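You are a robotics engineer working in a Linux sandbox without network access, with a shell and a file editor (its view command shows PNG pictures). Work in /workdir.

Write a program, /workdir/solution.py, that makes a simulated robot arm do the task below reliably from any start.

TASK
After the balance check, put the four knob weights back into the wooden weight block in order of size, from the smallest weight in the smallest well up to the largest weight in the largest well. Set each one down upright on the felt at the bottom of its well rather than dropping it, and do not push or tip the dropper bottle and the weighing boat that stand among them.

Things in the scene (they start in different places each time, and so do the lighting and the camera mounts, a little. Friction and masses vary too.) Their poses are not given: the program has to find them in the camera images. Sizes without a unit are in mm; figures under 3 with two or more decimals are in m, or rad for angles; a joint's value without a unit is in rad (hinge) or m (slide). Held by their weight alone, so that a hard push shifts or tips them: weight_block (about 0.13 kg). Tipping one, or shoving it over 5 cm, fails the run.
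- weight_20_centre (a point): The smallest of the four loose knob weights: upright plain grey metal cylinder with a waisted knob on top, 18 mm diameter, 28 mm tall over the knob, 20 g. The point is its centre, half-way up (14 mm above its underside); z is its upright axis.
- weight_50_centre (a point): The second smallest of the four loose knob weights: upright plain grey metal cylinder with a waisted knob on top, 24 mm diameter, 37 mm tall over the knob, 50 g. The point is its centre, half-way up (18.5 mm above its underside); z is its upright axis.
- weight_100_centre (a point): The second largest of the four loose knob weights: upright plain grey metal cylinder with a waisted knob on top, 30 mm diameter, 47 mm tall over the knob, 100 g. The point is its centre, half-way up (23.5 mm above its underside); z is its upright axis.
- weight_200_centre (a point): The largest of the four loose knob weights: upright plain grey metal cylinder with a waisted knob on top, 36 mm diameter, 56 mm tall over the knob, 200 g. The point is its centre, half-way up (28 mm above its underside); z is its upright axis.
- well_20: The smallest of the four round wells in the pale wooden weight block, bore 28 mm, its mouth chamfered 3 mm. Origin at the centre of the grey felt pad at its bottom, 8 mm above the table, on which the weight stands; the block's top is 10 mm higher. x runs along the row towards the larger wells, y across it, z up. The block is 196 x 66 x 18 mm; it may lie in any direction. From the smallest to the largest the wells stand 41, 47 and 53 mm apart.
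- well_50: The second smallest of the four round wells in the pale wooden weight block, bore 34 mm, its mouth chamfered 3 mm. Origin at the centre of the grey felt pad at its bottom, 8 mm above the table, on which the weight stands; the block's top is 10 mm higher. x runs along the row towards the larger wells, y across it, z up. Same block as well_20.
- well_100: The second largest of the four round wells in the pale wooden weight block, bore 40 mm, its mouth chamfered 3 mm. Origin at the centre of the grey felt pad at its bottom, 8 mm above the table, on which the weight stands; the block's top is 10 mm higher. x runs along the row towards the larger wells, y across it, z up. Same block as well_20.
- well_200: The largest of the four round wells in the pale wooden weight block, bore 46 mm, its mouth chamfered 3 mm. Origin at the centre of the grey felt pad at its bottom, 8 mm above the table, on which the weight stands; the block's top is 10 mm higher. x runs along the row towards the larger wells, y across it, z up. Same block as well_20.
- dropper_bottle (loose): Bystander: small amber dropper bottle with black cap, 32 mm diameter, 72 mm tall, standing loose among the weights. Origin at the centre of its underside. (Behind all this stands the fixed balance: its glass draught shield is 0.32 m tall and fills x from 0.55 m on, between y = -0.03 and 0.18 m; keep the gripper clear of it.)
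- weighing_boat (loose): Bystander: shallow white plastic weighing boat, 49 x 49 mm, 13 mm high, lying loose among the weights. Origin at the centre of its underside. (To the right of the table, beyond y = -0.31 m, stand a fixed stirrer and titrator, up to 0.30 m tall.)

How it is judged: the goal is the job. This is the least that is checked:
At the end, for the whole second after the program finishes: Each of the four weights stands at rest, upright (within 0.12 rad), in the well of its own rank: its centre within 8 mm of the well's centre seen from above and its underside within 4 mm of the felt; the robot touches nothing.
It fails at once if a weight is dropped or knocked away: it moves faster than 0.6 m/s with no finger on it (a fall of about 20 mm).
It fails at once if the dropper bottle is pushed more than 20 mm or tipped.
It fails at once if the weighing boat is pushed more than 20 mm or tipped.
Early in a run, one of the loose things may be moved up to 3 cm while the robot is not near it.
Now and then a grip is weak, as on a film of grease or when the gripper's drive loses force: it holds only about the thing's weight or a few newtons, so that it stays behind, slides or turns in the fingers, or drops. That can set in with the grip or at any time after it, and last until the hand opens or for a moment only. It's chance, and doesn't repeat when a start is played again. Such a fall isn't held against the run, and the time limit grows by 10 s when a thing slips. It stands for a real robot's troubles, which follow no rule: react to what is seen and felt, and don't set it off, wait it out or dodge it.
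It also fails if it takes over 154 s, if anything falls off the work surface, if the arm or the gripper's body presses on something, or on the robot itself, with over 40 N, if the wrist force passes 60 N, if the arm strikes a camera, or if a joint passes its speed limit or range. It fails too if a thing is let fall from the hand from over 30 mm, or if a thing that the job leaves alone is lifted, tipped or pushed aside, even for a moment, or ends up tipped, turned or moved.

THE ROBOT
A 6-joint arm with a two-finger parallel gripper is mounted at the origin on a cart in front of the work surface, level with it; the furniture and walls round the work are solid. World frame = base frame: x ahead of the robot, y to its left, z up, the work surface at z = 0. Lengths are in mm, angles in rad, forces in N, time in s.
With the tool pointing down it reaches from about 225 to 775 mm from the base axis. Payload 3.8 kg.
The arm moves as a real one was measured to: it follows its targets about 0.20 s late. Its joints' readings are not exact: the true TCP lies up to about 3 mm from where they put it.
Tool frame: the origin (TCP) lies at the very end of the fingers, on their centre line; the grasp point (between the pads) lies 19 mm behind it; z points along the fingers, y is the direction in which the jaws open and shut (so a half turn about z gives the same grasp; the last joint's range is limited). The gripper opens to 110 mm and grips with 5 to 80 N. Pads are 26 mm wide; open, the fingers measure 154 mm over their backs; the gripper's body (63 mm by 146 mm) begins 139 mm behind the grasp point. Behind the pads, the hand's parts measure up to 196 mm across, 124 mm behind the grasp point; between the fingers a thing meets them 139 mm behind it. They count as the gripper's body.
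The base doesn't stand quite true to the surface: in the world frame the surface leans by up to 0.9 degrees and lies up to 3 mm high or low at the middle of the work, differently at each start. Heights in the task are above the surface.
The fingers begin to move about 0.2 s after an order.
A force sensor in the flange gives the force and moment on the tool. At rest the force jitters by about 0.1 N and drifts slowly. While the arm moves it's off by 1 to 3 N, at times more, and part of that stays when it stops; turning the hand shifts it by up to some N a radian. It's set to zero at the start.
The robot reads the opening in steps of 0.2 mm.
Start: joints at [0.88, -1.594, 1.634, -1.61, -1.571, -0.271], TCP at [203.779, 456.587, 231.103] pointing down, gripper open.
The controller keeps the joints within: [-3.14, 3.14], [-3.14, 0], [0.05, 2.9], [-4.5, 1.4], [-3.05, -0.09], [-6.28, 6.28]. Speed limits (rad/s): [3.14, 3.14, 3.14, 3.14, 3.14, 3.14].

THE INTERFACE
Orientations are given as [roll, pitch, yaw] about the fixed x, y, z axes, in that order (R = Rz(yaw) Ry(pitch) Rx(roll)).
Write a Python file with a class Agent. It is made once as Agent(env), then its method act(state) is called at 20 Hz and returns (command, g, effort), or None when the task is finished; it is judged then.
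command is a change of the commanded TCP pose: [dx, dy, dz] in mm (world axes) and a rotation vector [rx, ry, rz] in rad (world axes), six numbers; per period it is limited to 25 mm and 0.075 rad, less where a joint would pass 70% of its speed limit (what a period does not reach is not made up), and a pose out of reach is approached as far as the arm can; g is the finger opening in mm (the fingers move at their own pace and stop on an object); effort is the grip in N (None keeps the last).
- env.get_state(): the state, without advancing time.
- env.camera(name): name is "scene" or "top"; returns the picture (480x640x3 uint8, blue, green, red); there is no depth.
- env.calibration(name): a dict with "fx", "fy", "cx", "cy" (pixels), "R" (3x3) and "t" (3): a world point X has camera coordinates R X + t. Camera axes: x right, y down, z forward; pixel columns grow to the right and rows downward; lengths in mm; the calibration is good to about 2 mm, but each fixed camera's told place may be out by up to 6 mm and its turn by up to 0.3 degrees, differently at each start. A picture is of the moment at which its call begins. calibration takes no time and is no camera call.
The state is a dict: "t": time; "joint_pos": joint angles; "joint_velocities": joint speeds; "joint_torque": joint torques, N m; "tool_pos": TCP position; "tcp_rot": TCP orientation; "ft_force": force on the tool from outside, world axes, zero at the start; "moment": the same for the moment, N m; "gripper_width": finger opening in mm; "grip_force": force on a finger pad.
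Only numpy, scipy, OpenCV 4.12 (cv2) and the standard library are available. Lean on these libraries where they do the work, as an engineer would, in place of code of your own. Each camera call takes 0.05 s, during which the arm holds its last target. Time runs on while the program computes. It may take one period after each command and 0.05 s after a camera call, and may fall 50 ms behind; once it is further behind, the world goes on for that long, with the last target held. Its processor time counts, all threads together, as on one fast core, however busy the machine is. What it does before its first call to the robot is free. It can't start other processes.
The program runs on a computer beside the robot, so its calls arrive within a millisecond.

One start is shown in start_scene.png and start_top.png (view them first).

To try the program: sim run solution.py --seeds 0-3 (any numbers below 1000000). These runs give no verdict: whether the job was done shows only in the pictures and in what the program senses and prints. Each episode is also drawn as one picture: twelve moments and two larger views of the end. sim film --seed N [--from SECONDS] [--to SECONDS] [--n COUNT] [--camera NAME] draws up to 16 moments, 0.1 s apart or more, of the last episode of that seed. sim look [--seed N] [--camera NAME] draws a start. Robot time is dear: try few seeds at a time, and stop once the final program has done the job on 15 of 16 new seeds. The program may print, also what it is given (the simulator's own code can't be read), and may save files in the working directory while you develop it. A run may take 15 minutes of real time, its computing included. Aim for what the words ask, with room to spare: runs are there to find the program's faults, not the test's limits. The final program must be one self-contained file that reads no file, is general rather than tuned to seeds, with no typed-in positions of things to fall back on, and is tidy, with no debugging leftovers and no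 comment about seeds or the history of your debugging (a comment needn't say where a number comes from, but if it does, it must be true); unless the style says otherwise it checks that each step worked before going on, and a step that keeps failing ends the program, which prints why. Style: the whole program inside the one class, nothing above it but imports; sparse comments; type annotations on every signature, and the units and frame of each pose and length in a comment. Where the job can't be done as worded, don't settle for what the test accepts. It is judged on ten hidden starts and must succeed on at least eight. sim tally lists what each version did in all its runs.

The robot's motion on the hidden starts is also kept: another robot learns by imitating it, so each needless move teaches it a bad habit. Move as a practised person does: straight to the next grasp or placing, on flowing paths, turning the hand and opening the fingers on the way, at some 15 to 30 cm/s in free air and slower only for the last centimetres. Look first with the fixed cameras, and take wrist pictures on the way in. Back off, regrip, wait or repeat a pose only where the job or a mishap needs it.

View /workdir/start_scene.png

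View /workdir/start_top.png

```bash
cd /workdir; ls -la; sim --help; sim run --help; nproc
```

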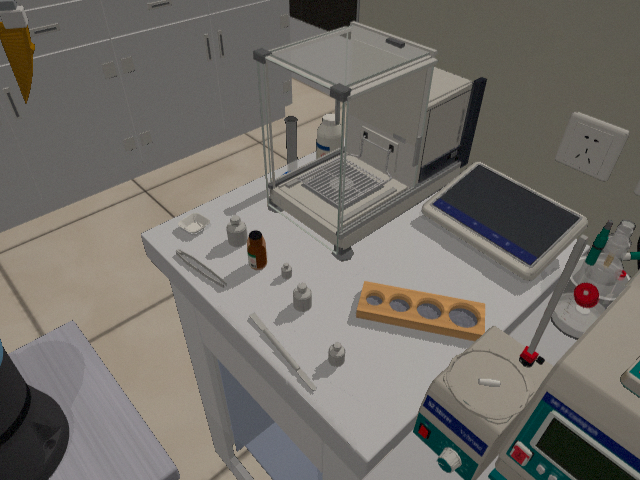

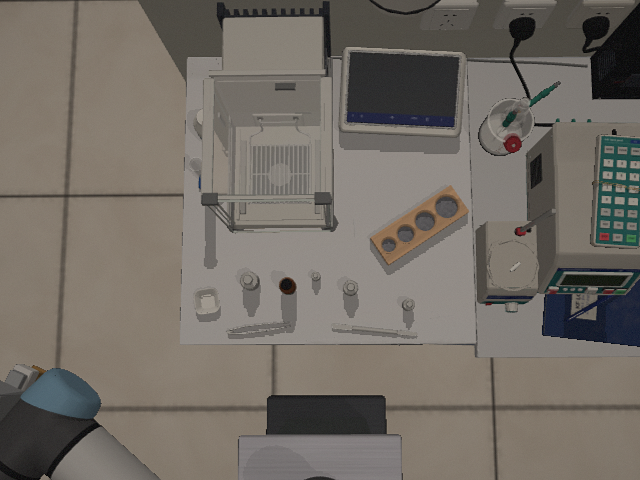

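```text
total 900
drwxr-xr-x  3 agent agent   4096 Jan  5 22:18 .
drwxr-xr-x 23 root  root    4096 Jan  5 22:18 ..
drwxr-xr-x  2 agent agent   4096 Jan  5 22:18 pics
-rw-r--r--  1 agent agent 491647 Jan  1  1970 start_scene.png
-rw-r--r--  1 agent agent 412310 Jan  1  1970 start_top.png
usage: sim [-h] {run,look,film,tally} ...

positional arguments:
  {run,look,film,tally}

options:
  -h, --help            show this help message and exit
usage: sim run [-h] [--seeds SEEDS] [--film] program

positional arguments:
  program

options:
  -h, --help     show this help message and exit
  --seeds SEEDS
  --film
4
```

```bash
cd /workdir; sim look --help; sim film --help; for s in 1 2 3; do sim look --seed $s; done; ls pics; python3 -c "import cv2,scipy;print(scipy.__version__)"; python3 -c "import matplotlib"
```

```text
usage: sim look [-h] [--seed SEED] [--camera CAMERA]

options:
  -h, --help       show this help message and exit
  --seed SEED
  --camera CAMERA
usage: sim film [-h] [--seed SEED] [--from START] [--to STOP] [--n N]
                [--camera CAMERA]

options:
  -h, --help       show this help message and exit
  --seed SEED
  --from START
  --to STOP
  --n N
  --camera CAMERA
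picture: /workdir/pics/look_1.png
picture: /workdir/pics/look_2.png
picture: /workdir/pics/look_3.png
look_1.png
look_2.png
look_3.png
1.16.1
Traceback (most recent call last):
  File "<string>", line 1, in <module>
    import matplotlib
ModuleNotFoundError: No module named 'matplotlib'
```

```bash
cd /workdir; mkdir -p data; cat > grab.py <<'E'
import numpy as np, cv2, pickle, os, time
class Agent:
    def __init__(s, env):
        s.env=env
    def act(s, st):
        e=s.env
        d={'st':st}
        for n in ('scene','top'):
            d[n]=[e.camera(n) for _ in range(2)]; d['c'+n]=e.calibration(n)
        pickle.dump(d,open('/workdir/data/g_%d.pkl'%time.time_ns(),'wb'))
        print(st, d['cscene'], d['ctop'])
        return None
E
sim run grab.py --seeds 0-1; ls data; sim tally
```

View /workdir/pics/look_1.png

```text
seed 0: ran (1.5 s)
  peaks (forces smoothed over 0.04 s; joint_speed as a share of its limit): {'wrist_N': 0.03, 'joint_speed': 0.0}
  printed:
    {'t': 0.0, 'joint_pos': array([ 0.879696, -1.594296,  1.633812, -1.610304, -1.5708  , -0.271308]), 'joint_velocities': array([ 0.00149443, -0.00084752, -0.00286582, -0.00176936, -0.00192117,
           -0.0002993 ]), 'joint_torque': array([-1.54642098e-02, -2.36108223e+01, -2.45421190e+01, -2.81534246e+00,
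           -3.44975107e-02,  7.92796367e-03]), 'tool_pos': array([203.7794677 , 456.5840665 , 231.09558194]), 'tcp_rot': array([-3.14159135e+00, -9.00659955e-06, -1.99058865e+00]), 'ft_force': array([0., 0., 0.]), 'moment': array([-3.47422843e-05, -4.88835040e-04,  2.95701399e-04]), 'grip_force': 0.0, 'gripper_width': 110.46600000000001} {'fx': 503.49748323242244, 'fy': 503.49748323242244, 'cx': 319.4899766568355, 'cy': 239.33253797932565, 'R': array([[ 0.70937291, -0.70412232, -0.03165189],
           [-0.48770893, -0.4579345 , -0.74326038],
           [ 0.50885173,  0.54268569, -0.66825307]]), 't': array([-387.59069706,  270.14654503,  628.76910071])} {'fx': 673.7764497273556, 'fy': 673.7764497273556, 'cx': 327.32353619524235, 'cy': 244.5923777291815, 'R': array([[ 0.00262876, -0.99997714, -0.00622943],
           [-0.98954846, -0.0017031 , -0.14419063],
           [ 0.14417673,  0.00654336, -0.98953032]]), 't': array([  -9.03683477,  539.94464406, 1289.88884398])}
seed 1: ran (1.5 s)
  peaks (forces smoothed over 0.04 s; joint_speed as a share of its limit): {'wrist_N': 0.04, 'joint_speed': 0.0}
  printed:
    {'t': 0.0, 'joint_pos': array([ 0.879696, -1.594296,  1.6338  , -1.610304, -1.5708  , -0.271296]), 'joint_velocities': array([-7.47775725e-04,  4.54784742e-04, -2.37663844e-03, -3.05271898e-05,
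            3.66952565e-03,  2.55568265e-03]), 'joint_torque': array([-3.42637400e-01, -2.30014492e+01, -2.45818150e+01, -2.85100672e+00,
           -2.22316613e-02,  1.82467807e-02]), 'tool_pos': array([203.7821966 , 456.58736552, 231.10148226]), 'tcp_rot': array([-3.14158813e+00,  2.55450898e-06, -1.99060065e+00]), 'ft_force': array([0., 0., 0.]), 'moment': array([0.00566588, 0.00377703, 0.00213496]), 'grip_force': 0.0, 'gripper_width': 110.46600000000001} {'fx': 503.49748323242244, 'fy': 503.49748323242244, 'cx': 319.4899766568355, 'cy': 239.33253797932565, 'R': array([[ 0.71245446, -0.70162436, -0.01148471],
           [-0.47788022, -0.47314194, -0.74011297],
           [ 0.51384739,  0.5327851 , -0.67238449]]), 't': array([-398.82516511,  289.39207688,  607.25486023])} {'fx': 673.7764497273556, 'fy': 673.7764497273556, 'cx': 327.32353619524235, 'cy': 244.5923777291815, 'R': array([[-0.01912119, -0.99980242,  0.00543238],
           [-0.99399856,  0.0184243 , -0.10783042],
           [ 0.10770903, -0.00746163, -0.99415446]]), 't': array([ -15.18986518,  508.05270873, 1301.60648226])}
2 run
g_1799187750352771391.pkl
g_1799187750641134707.pkl
version 1, grab.py: 2 runs, on seeds 0-1; peak wrist force 0 N, highest fall 0 mm, largest shift of a thing to be left alone 0 mm
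The program as it stands hasn't run.
```

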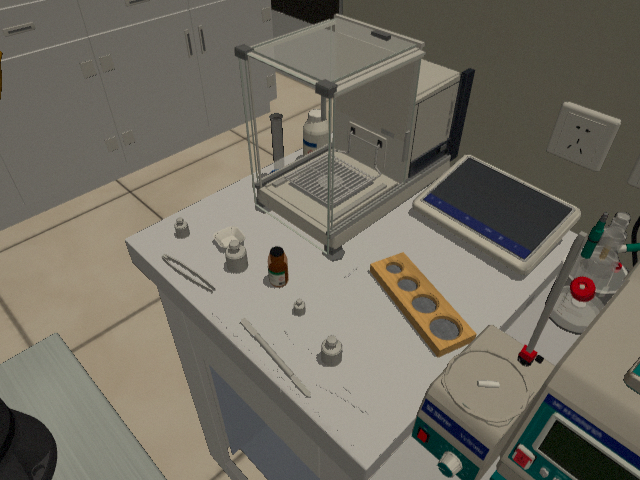

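```bash
cd /workdir; mv data/g_1799187750352771391.pkl data/s0.pkl; mv data/g_*.pkl data/s1.pkl; for s in $(seq 2 23); do sim run grab.py --seeds $s >/dev/null; mv data/g_*.pkl data/s$s.pkl; done
cat > v.py <<'E'
import pickle,cv2,numpy as np
def L(s): return pickle.load(open(f'data/s{s}.pkl','rb'))
def proj(c,X):
    p=X@c['R'].T+c['t']; return np.stack([c['fx']*p[...,0]/p[...,2]+c['cx'],c['fy']*p[...,1]/p[...,2]+c['cy']],-1)
def ortho(im,c,z=0,r=1.):
    x,y=np.meshgrid(np.arange(720,300,-r),np.arange(300,-380,-r),indexing='ij')
    uv=proj(c,np.stack([x,y,x*0+z],-1)).astype('f4'); return cv2.remap(im,uv[...,0],uv[...,1],cv2.INTER_CUBIC)
if __name__=='__main__':
    for k in range(2):
        T=[ortho(L(s)['top'][0],L(s)['ctop']) for s in range(12*k,12*k+12)]
        cv2.imwrite(f'pics/o{k}.png',np.vstack([np.hstack(T[i:i+3]) for i in range(0,12,3)]))
    for s in range(4):
        d=L(s)
        for n in('top','scene'):
            c=d['c'+n];print(n,-c['R'].T@c['t'],np.std(d[n][0].astype(float)-d[n][1])/1.41)
    d=L(0)
    a=cv2.resize(d['top'][0][170:350,170:490],None,fx=5,fy=5,interpolation=cv2.INTER_NEAREST)
    b=cv2.resize(d['scene'][0][195:395,170:490],None,fx=5,fy=5,interpolation=cv2.INTER_NEAREST)
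    cv2.imwrite('pics/z.png',np.vstack([a,b]))
E
python3 v.py
```

View /workdir/pics/z.png

View /workdir/pics/o0.png

View /workdir/pics/o1.png

```text
top [ 364.51844473  -14.83527852 1348.86394401] 1.4364179881022696
scene [ 110.40319262 -466.43826238  617.91118634] 1.9286909534433012
top [ 348.35319599  -16.55725912 1354.1827871 ] 1.404283879639728
scene [  86.74897499 -490.4258267   608.69812723] 1.8919833169941522
top [ 330.42038869  -37.77861662 1374.55767891] 1.441998721291157
scene [  80.30122296 -492.02764761  611.75641124] 2.015608833255121
top [ 328.9287155   -29.80118765 1365.47571534] 1.4464304944192856
scene [  82.29853486 -476.61485481  611.75866146] 2.0465505888097772
```

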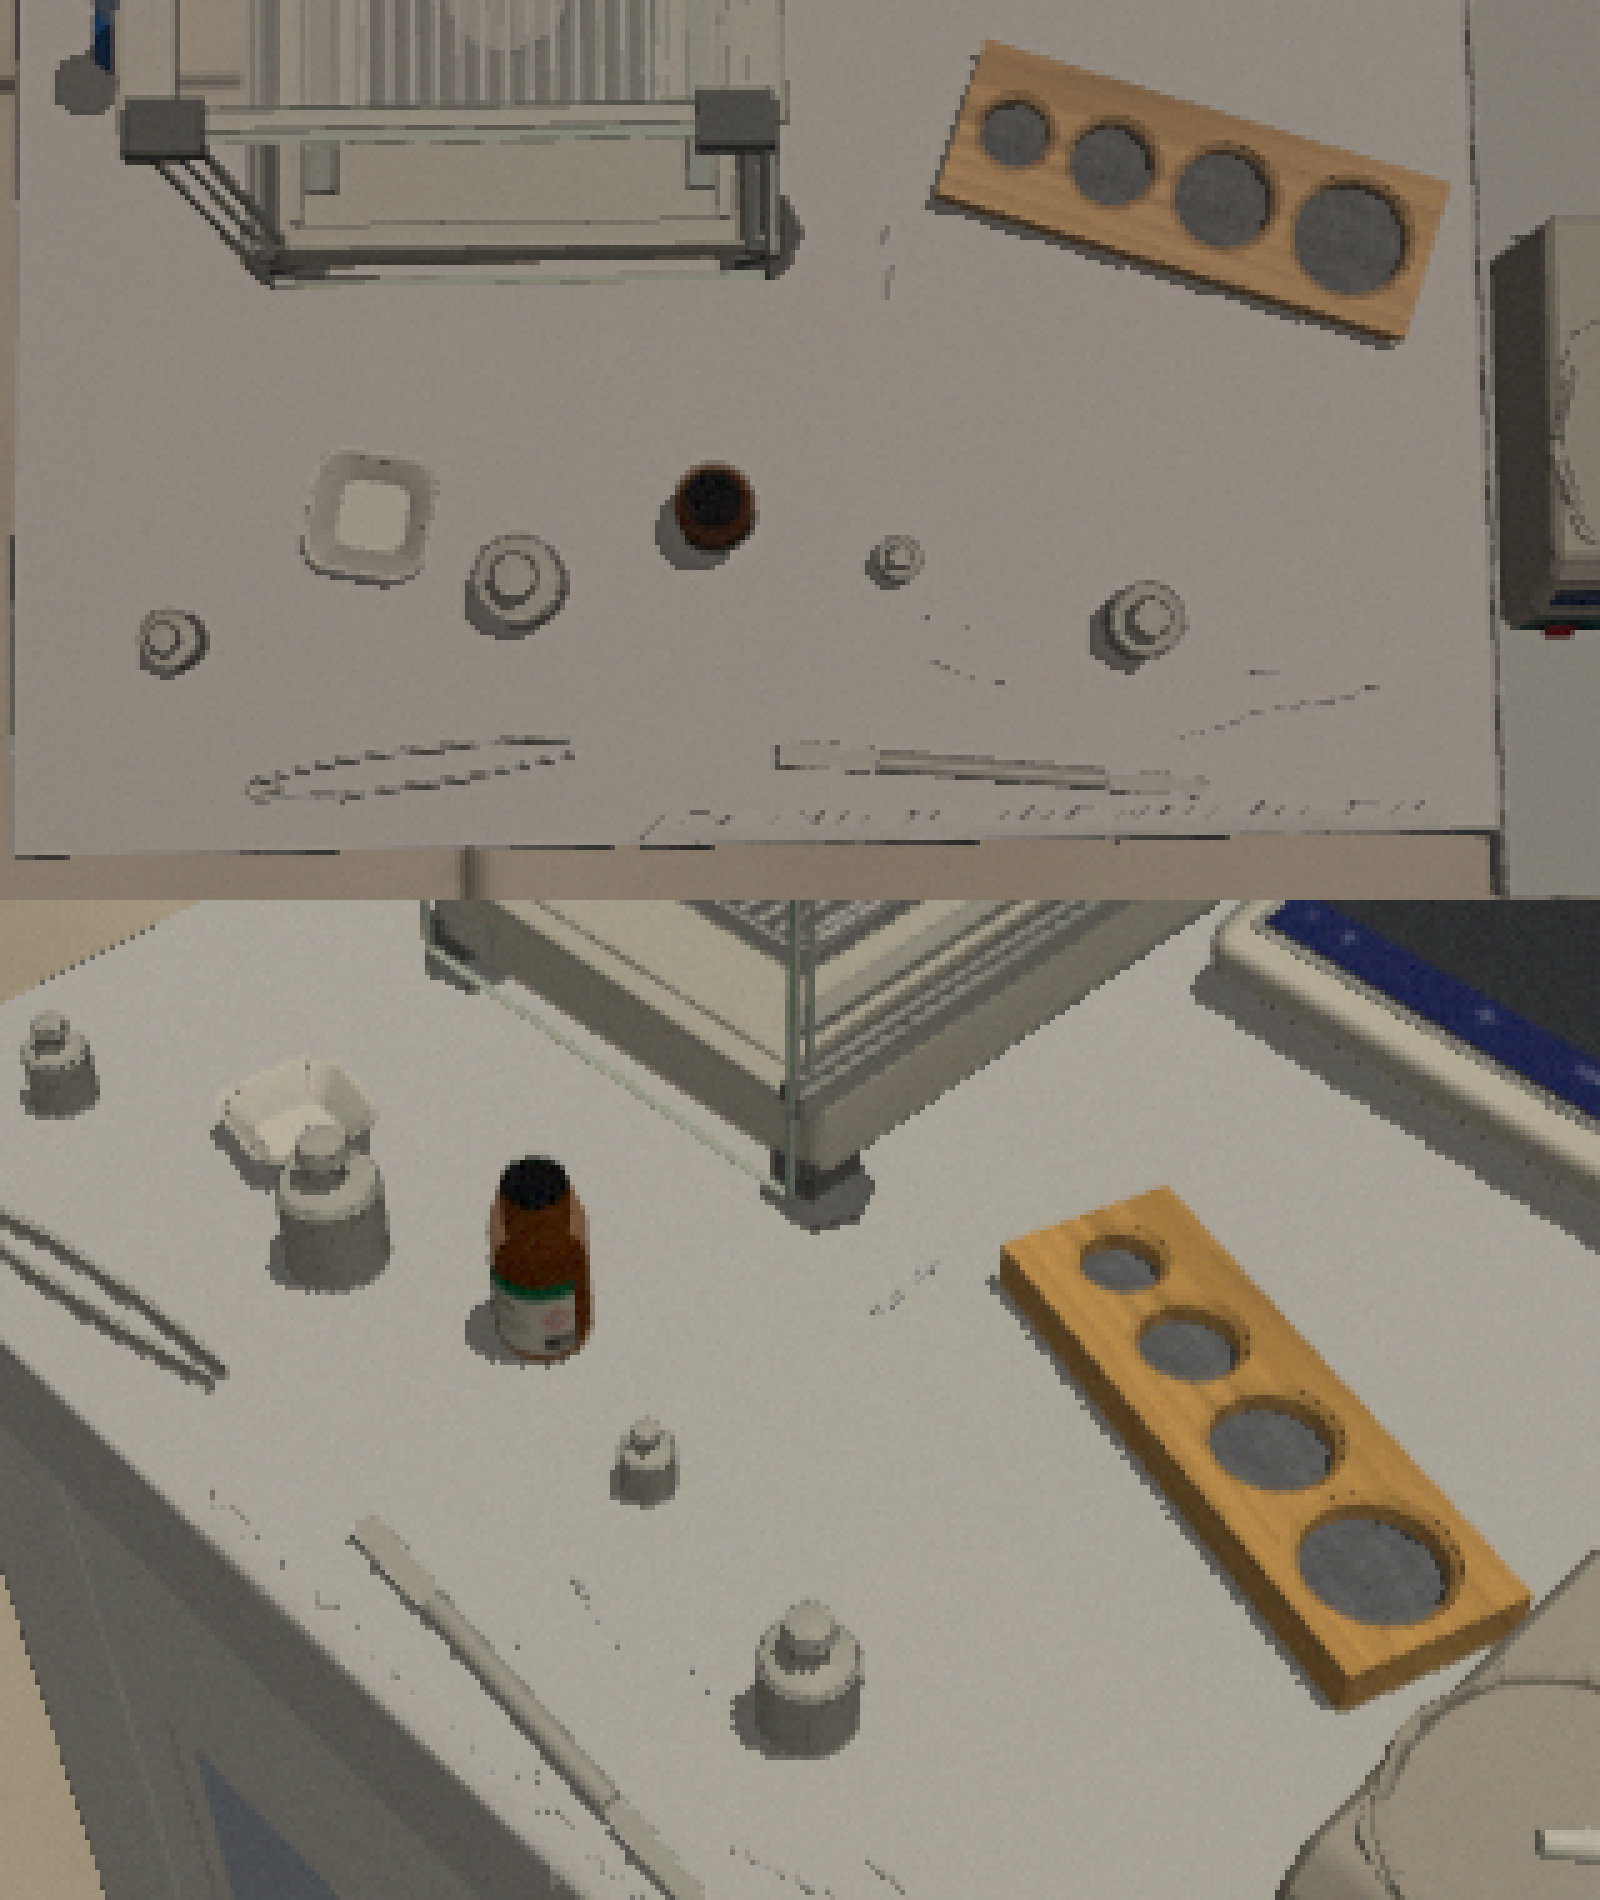

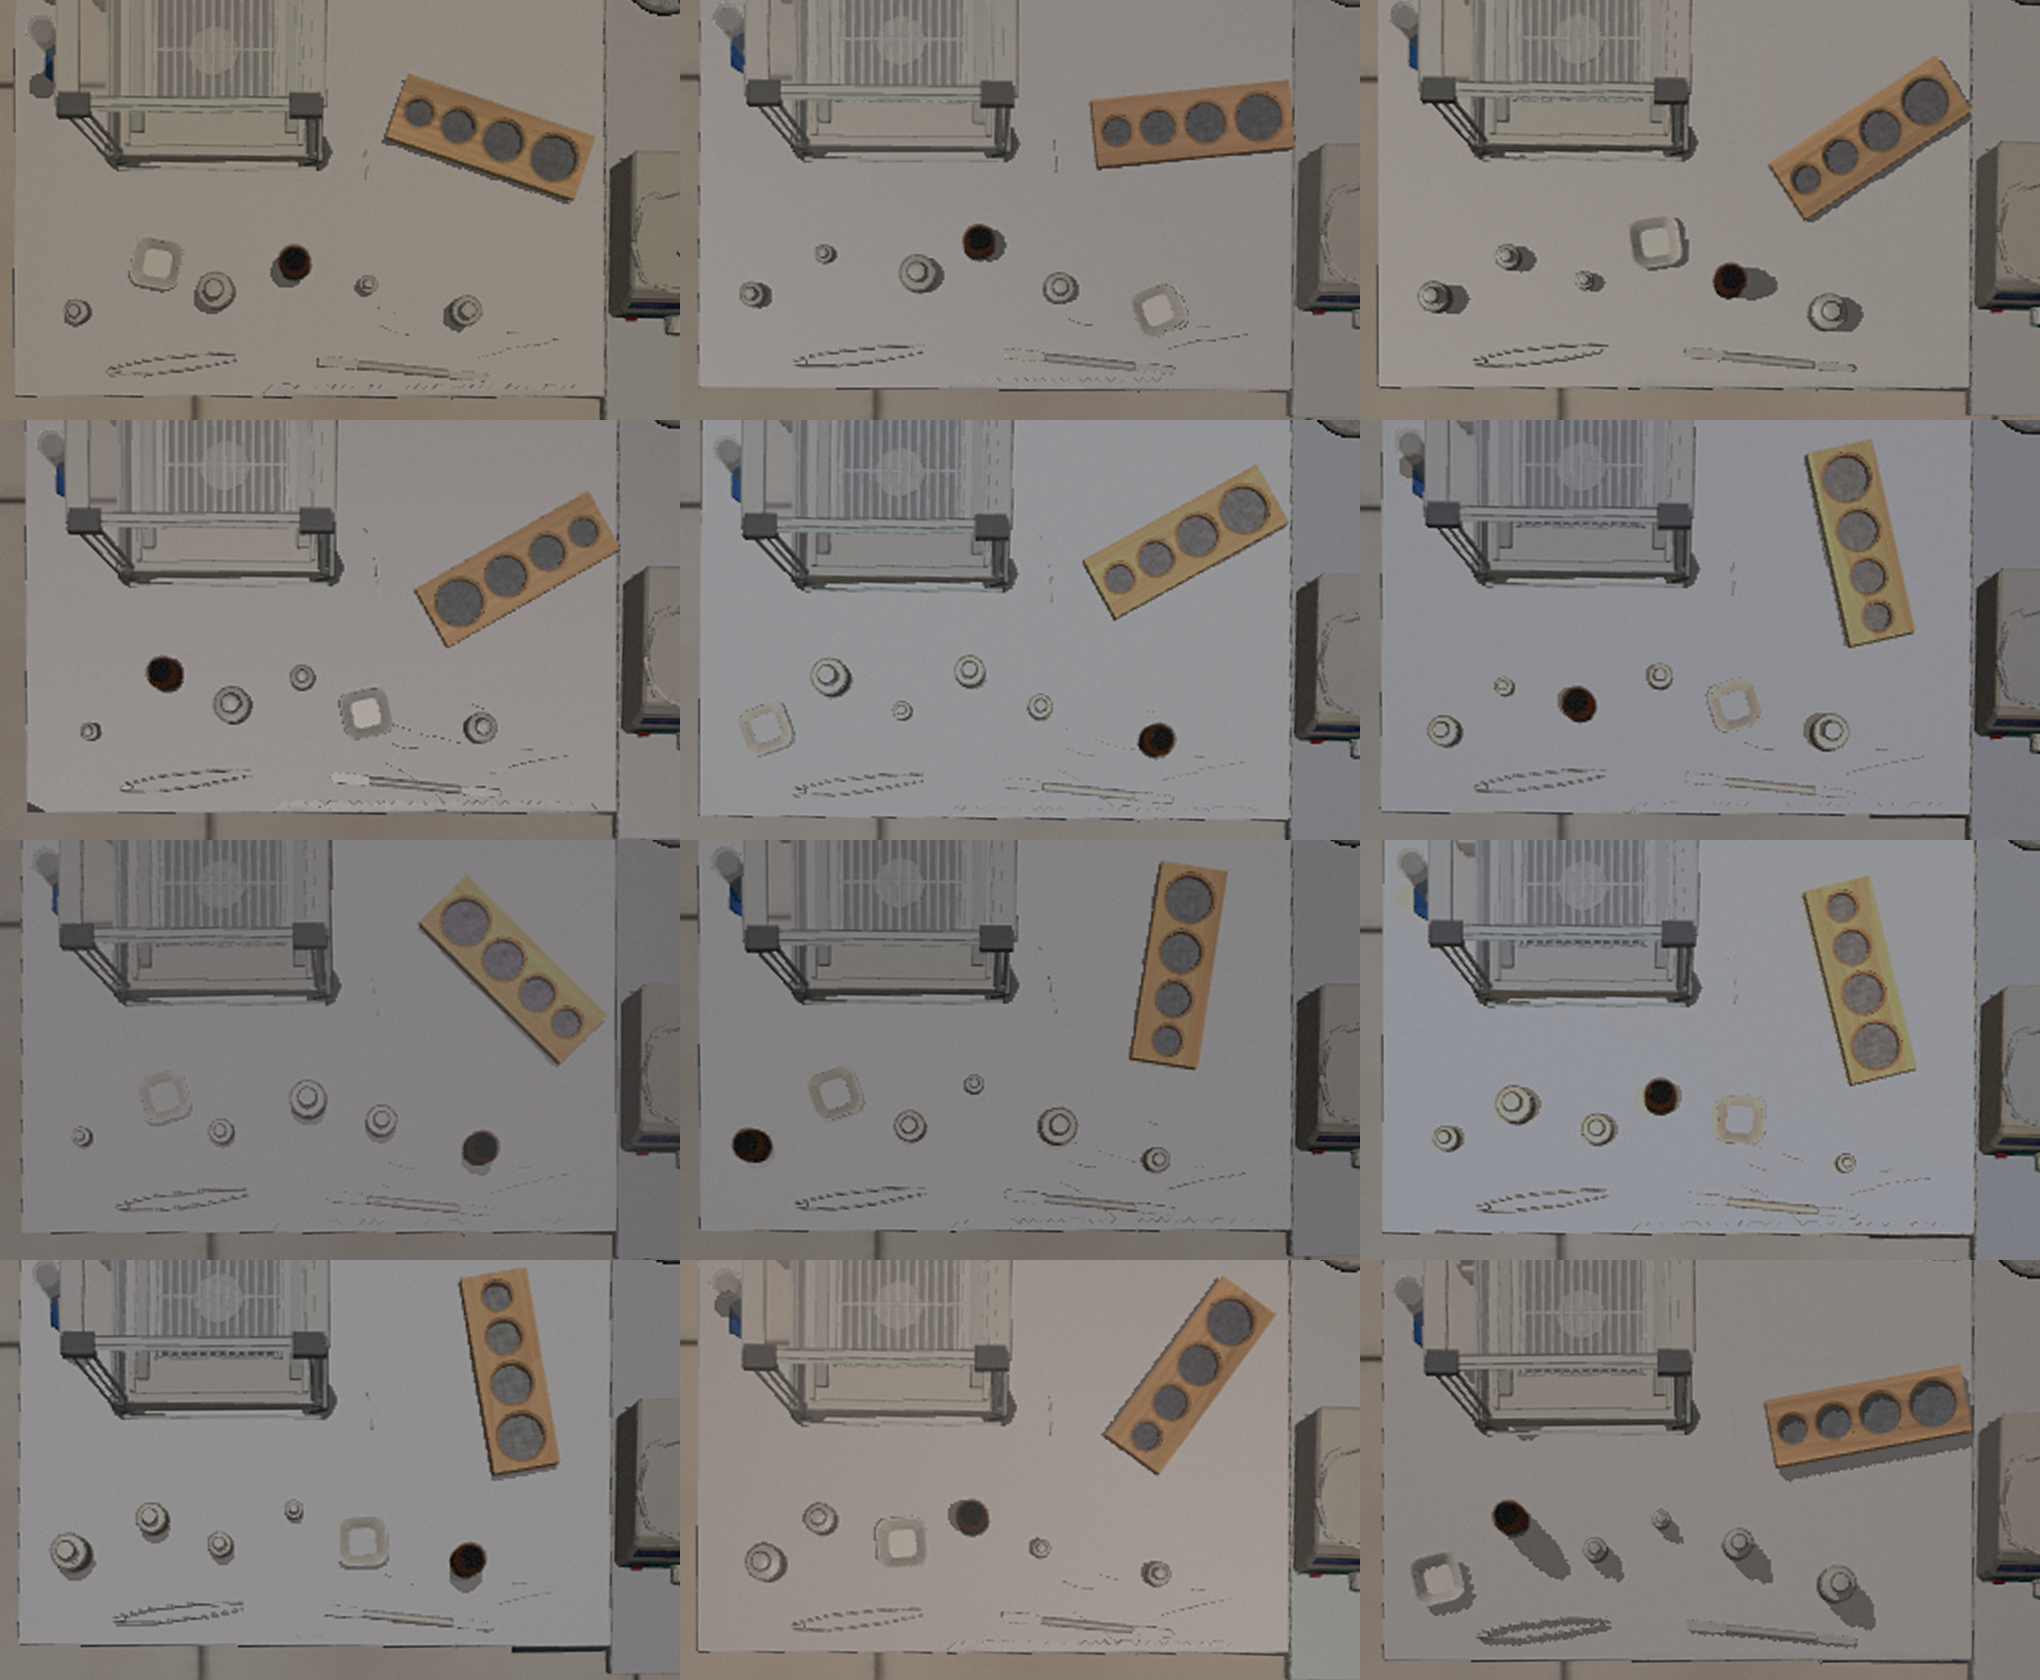

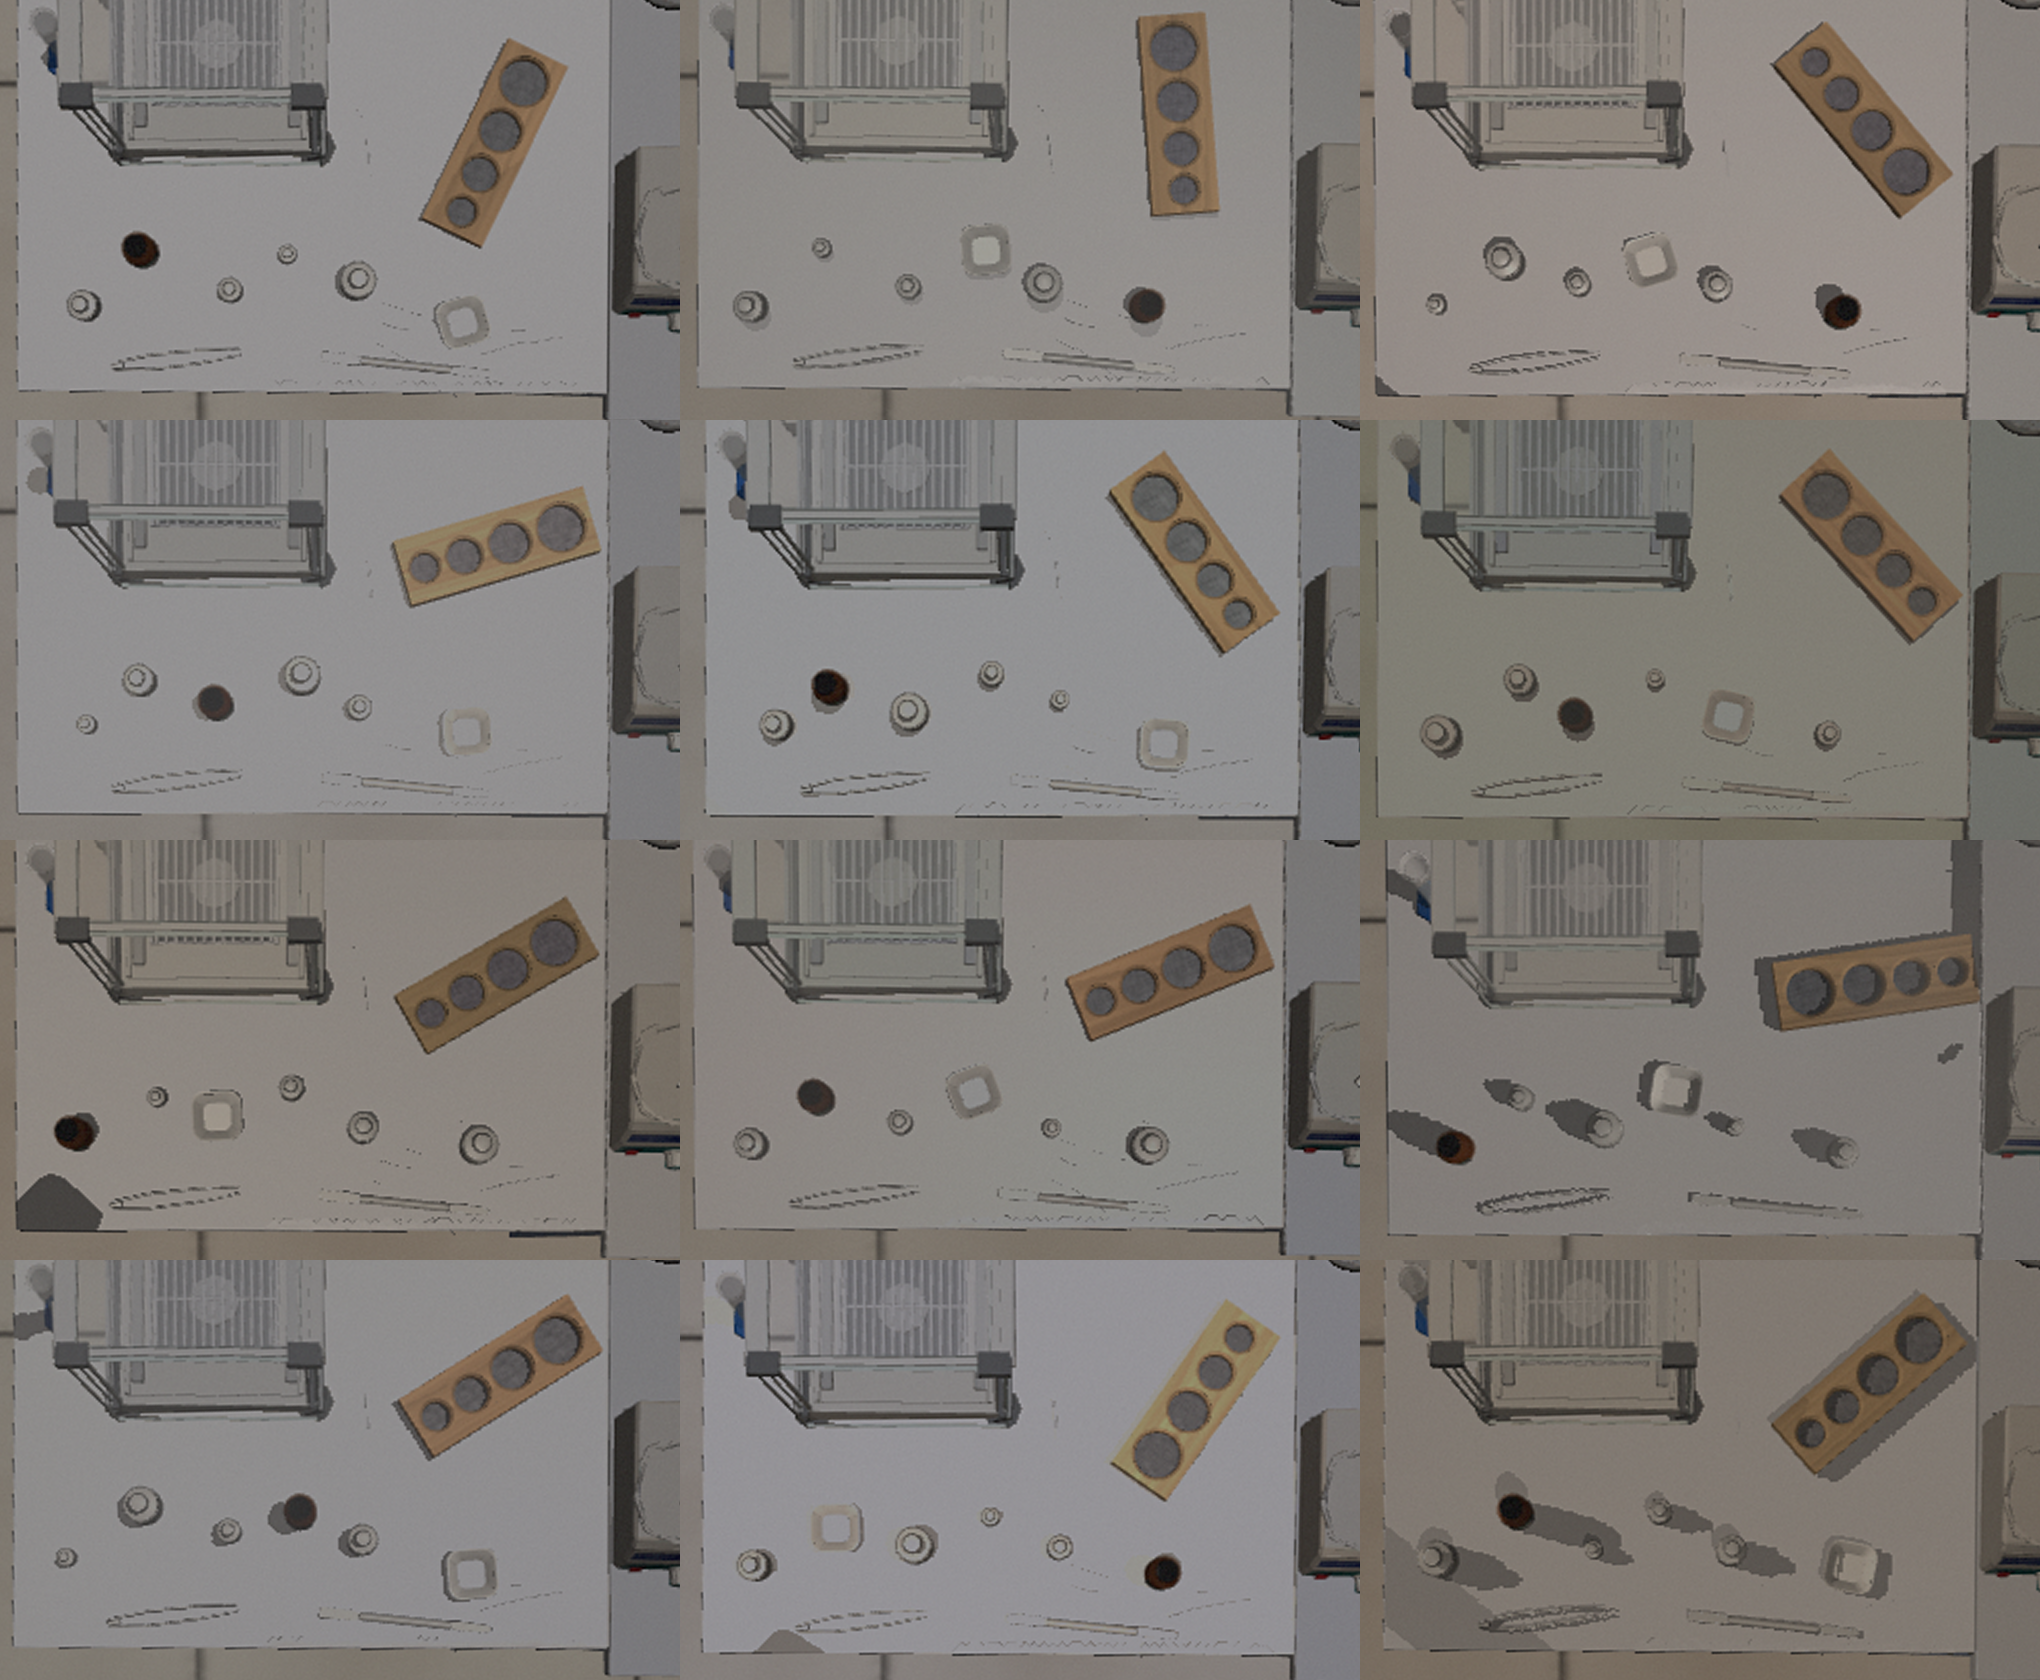

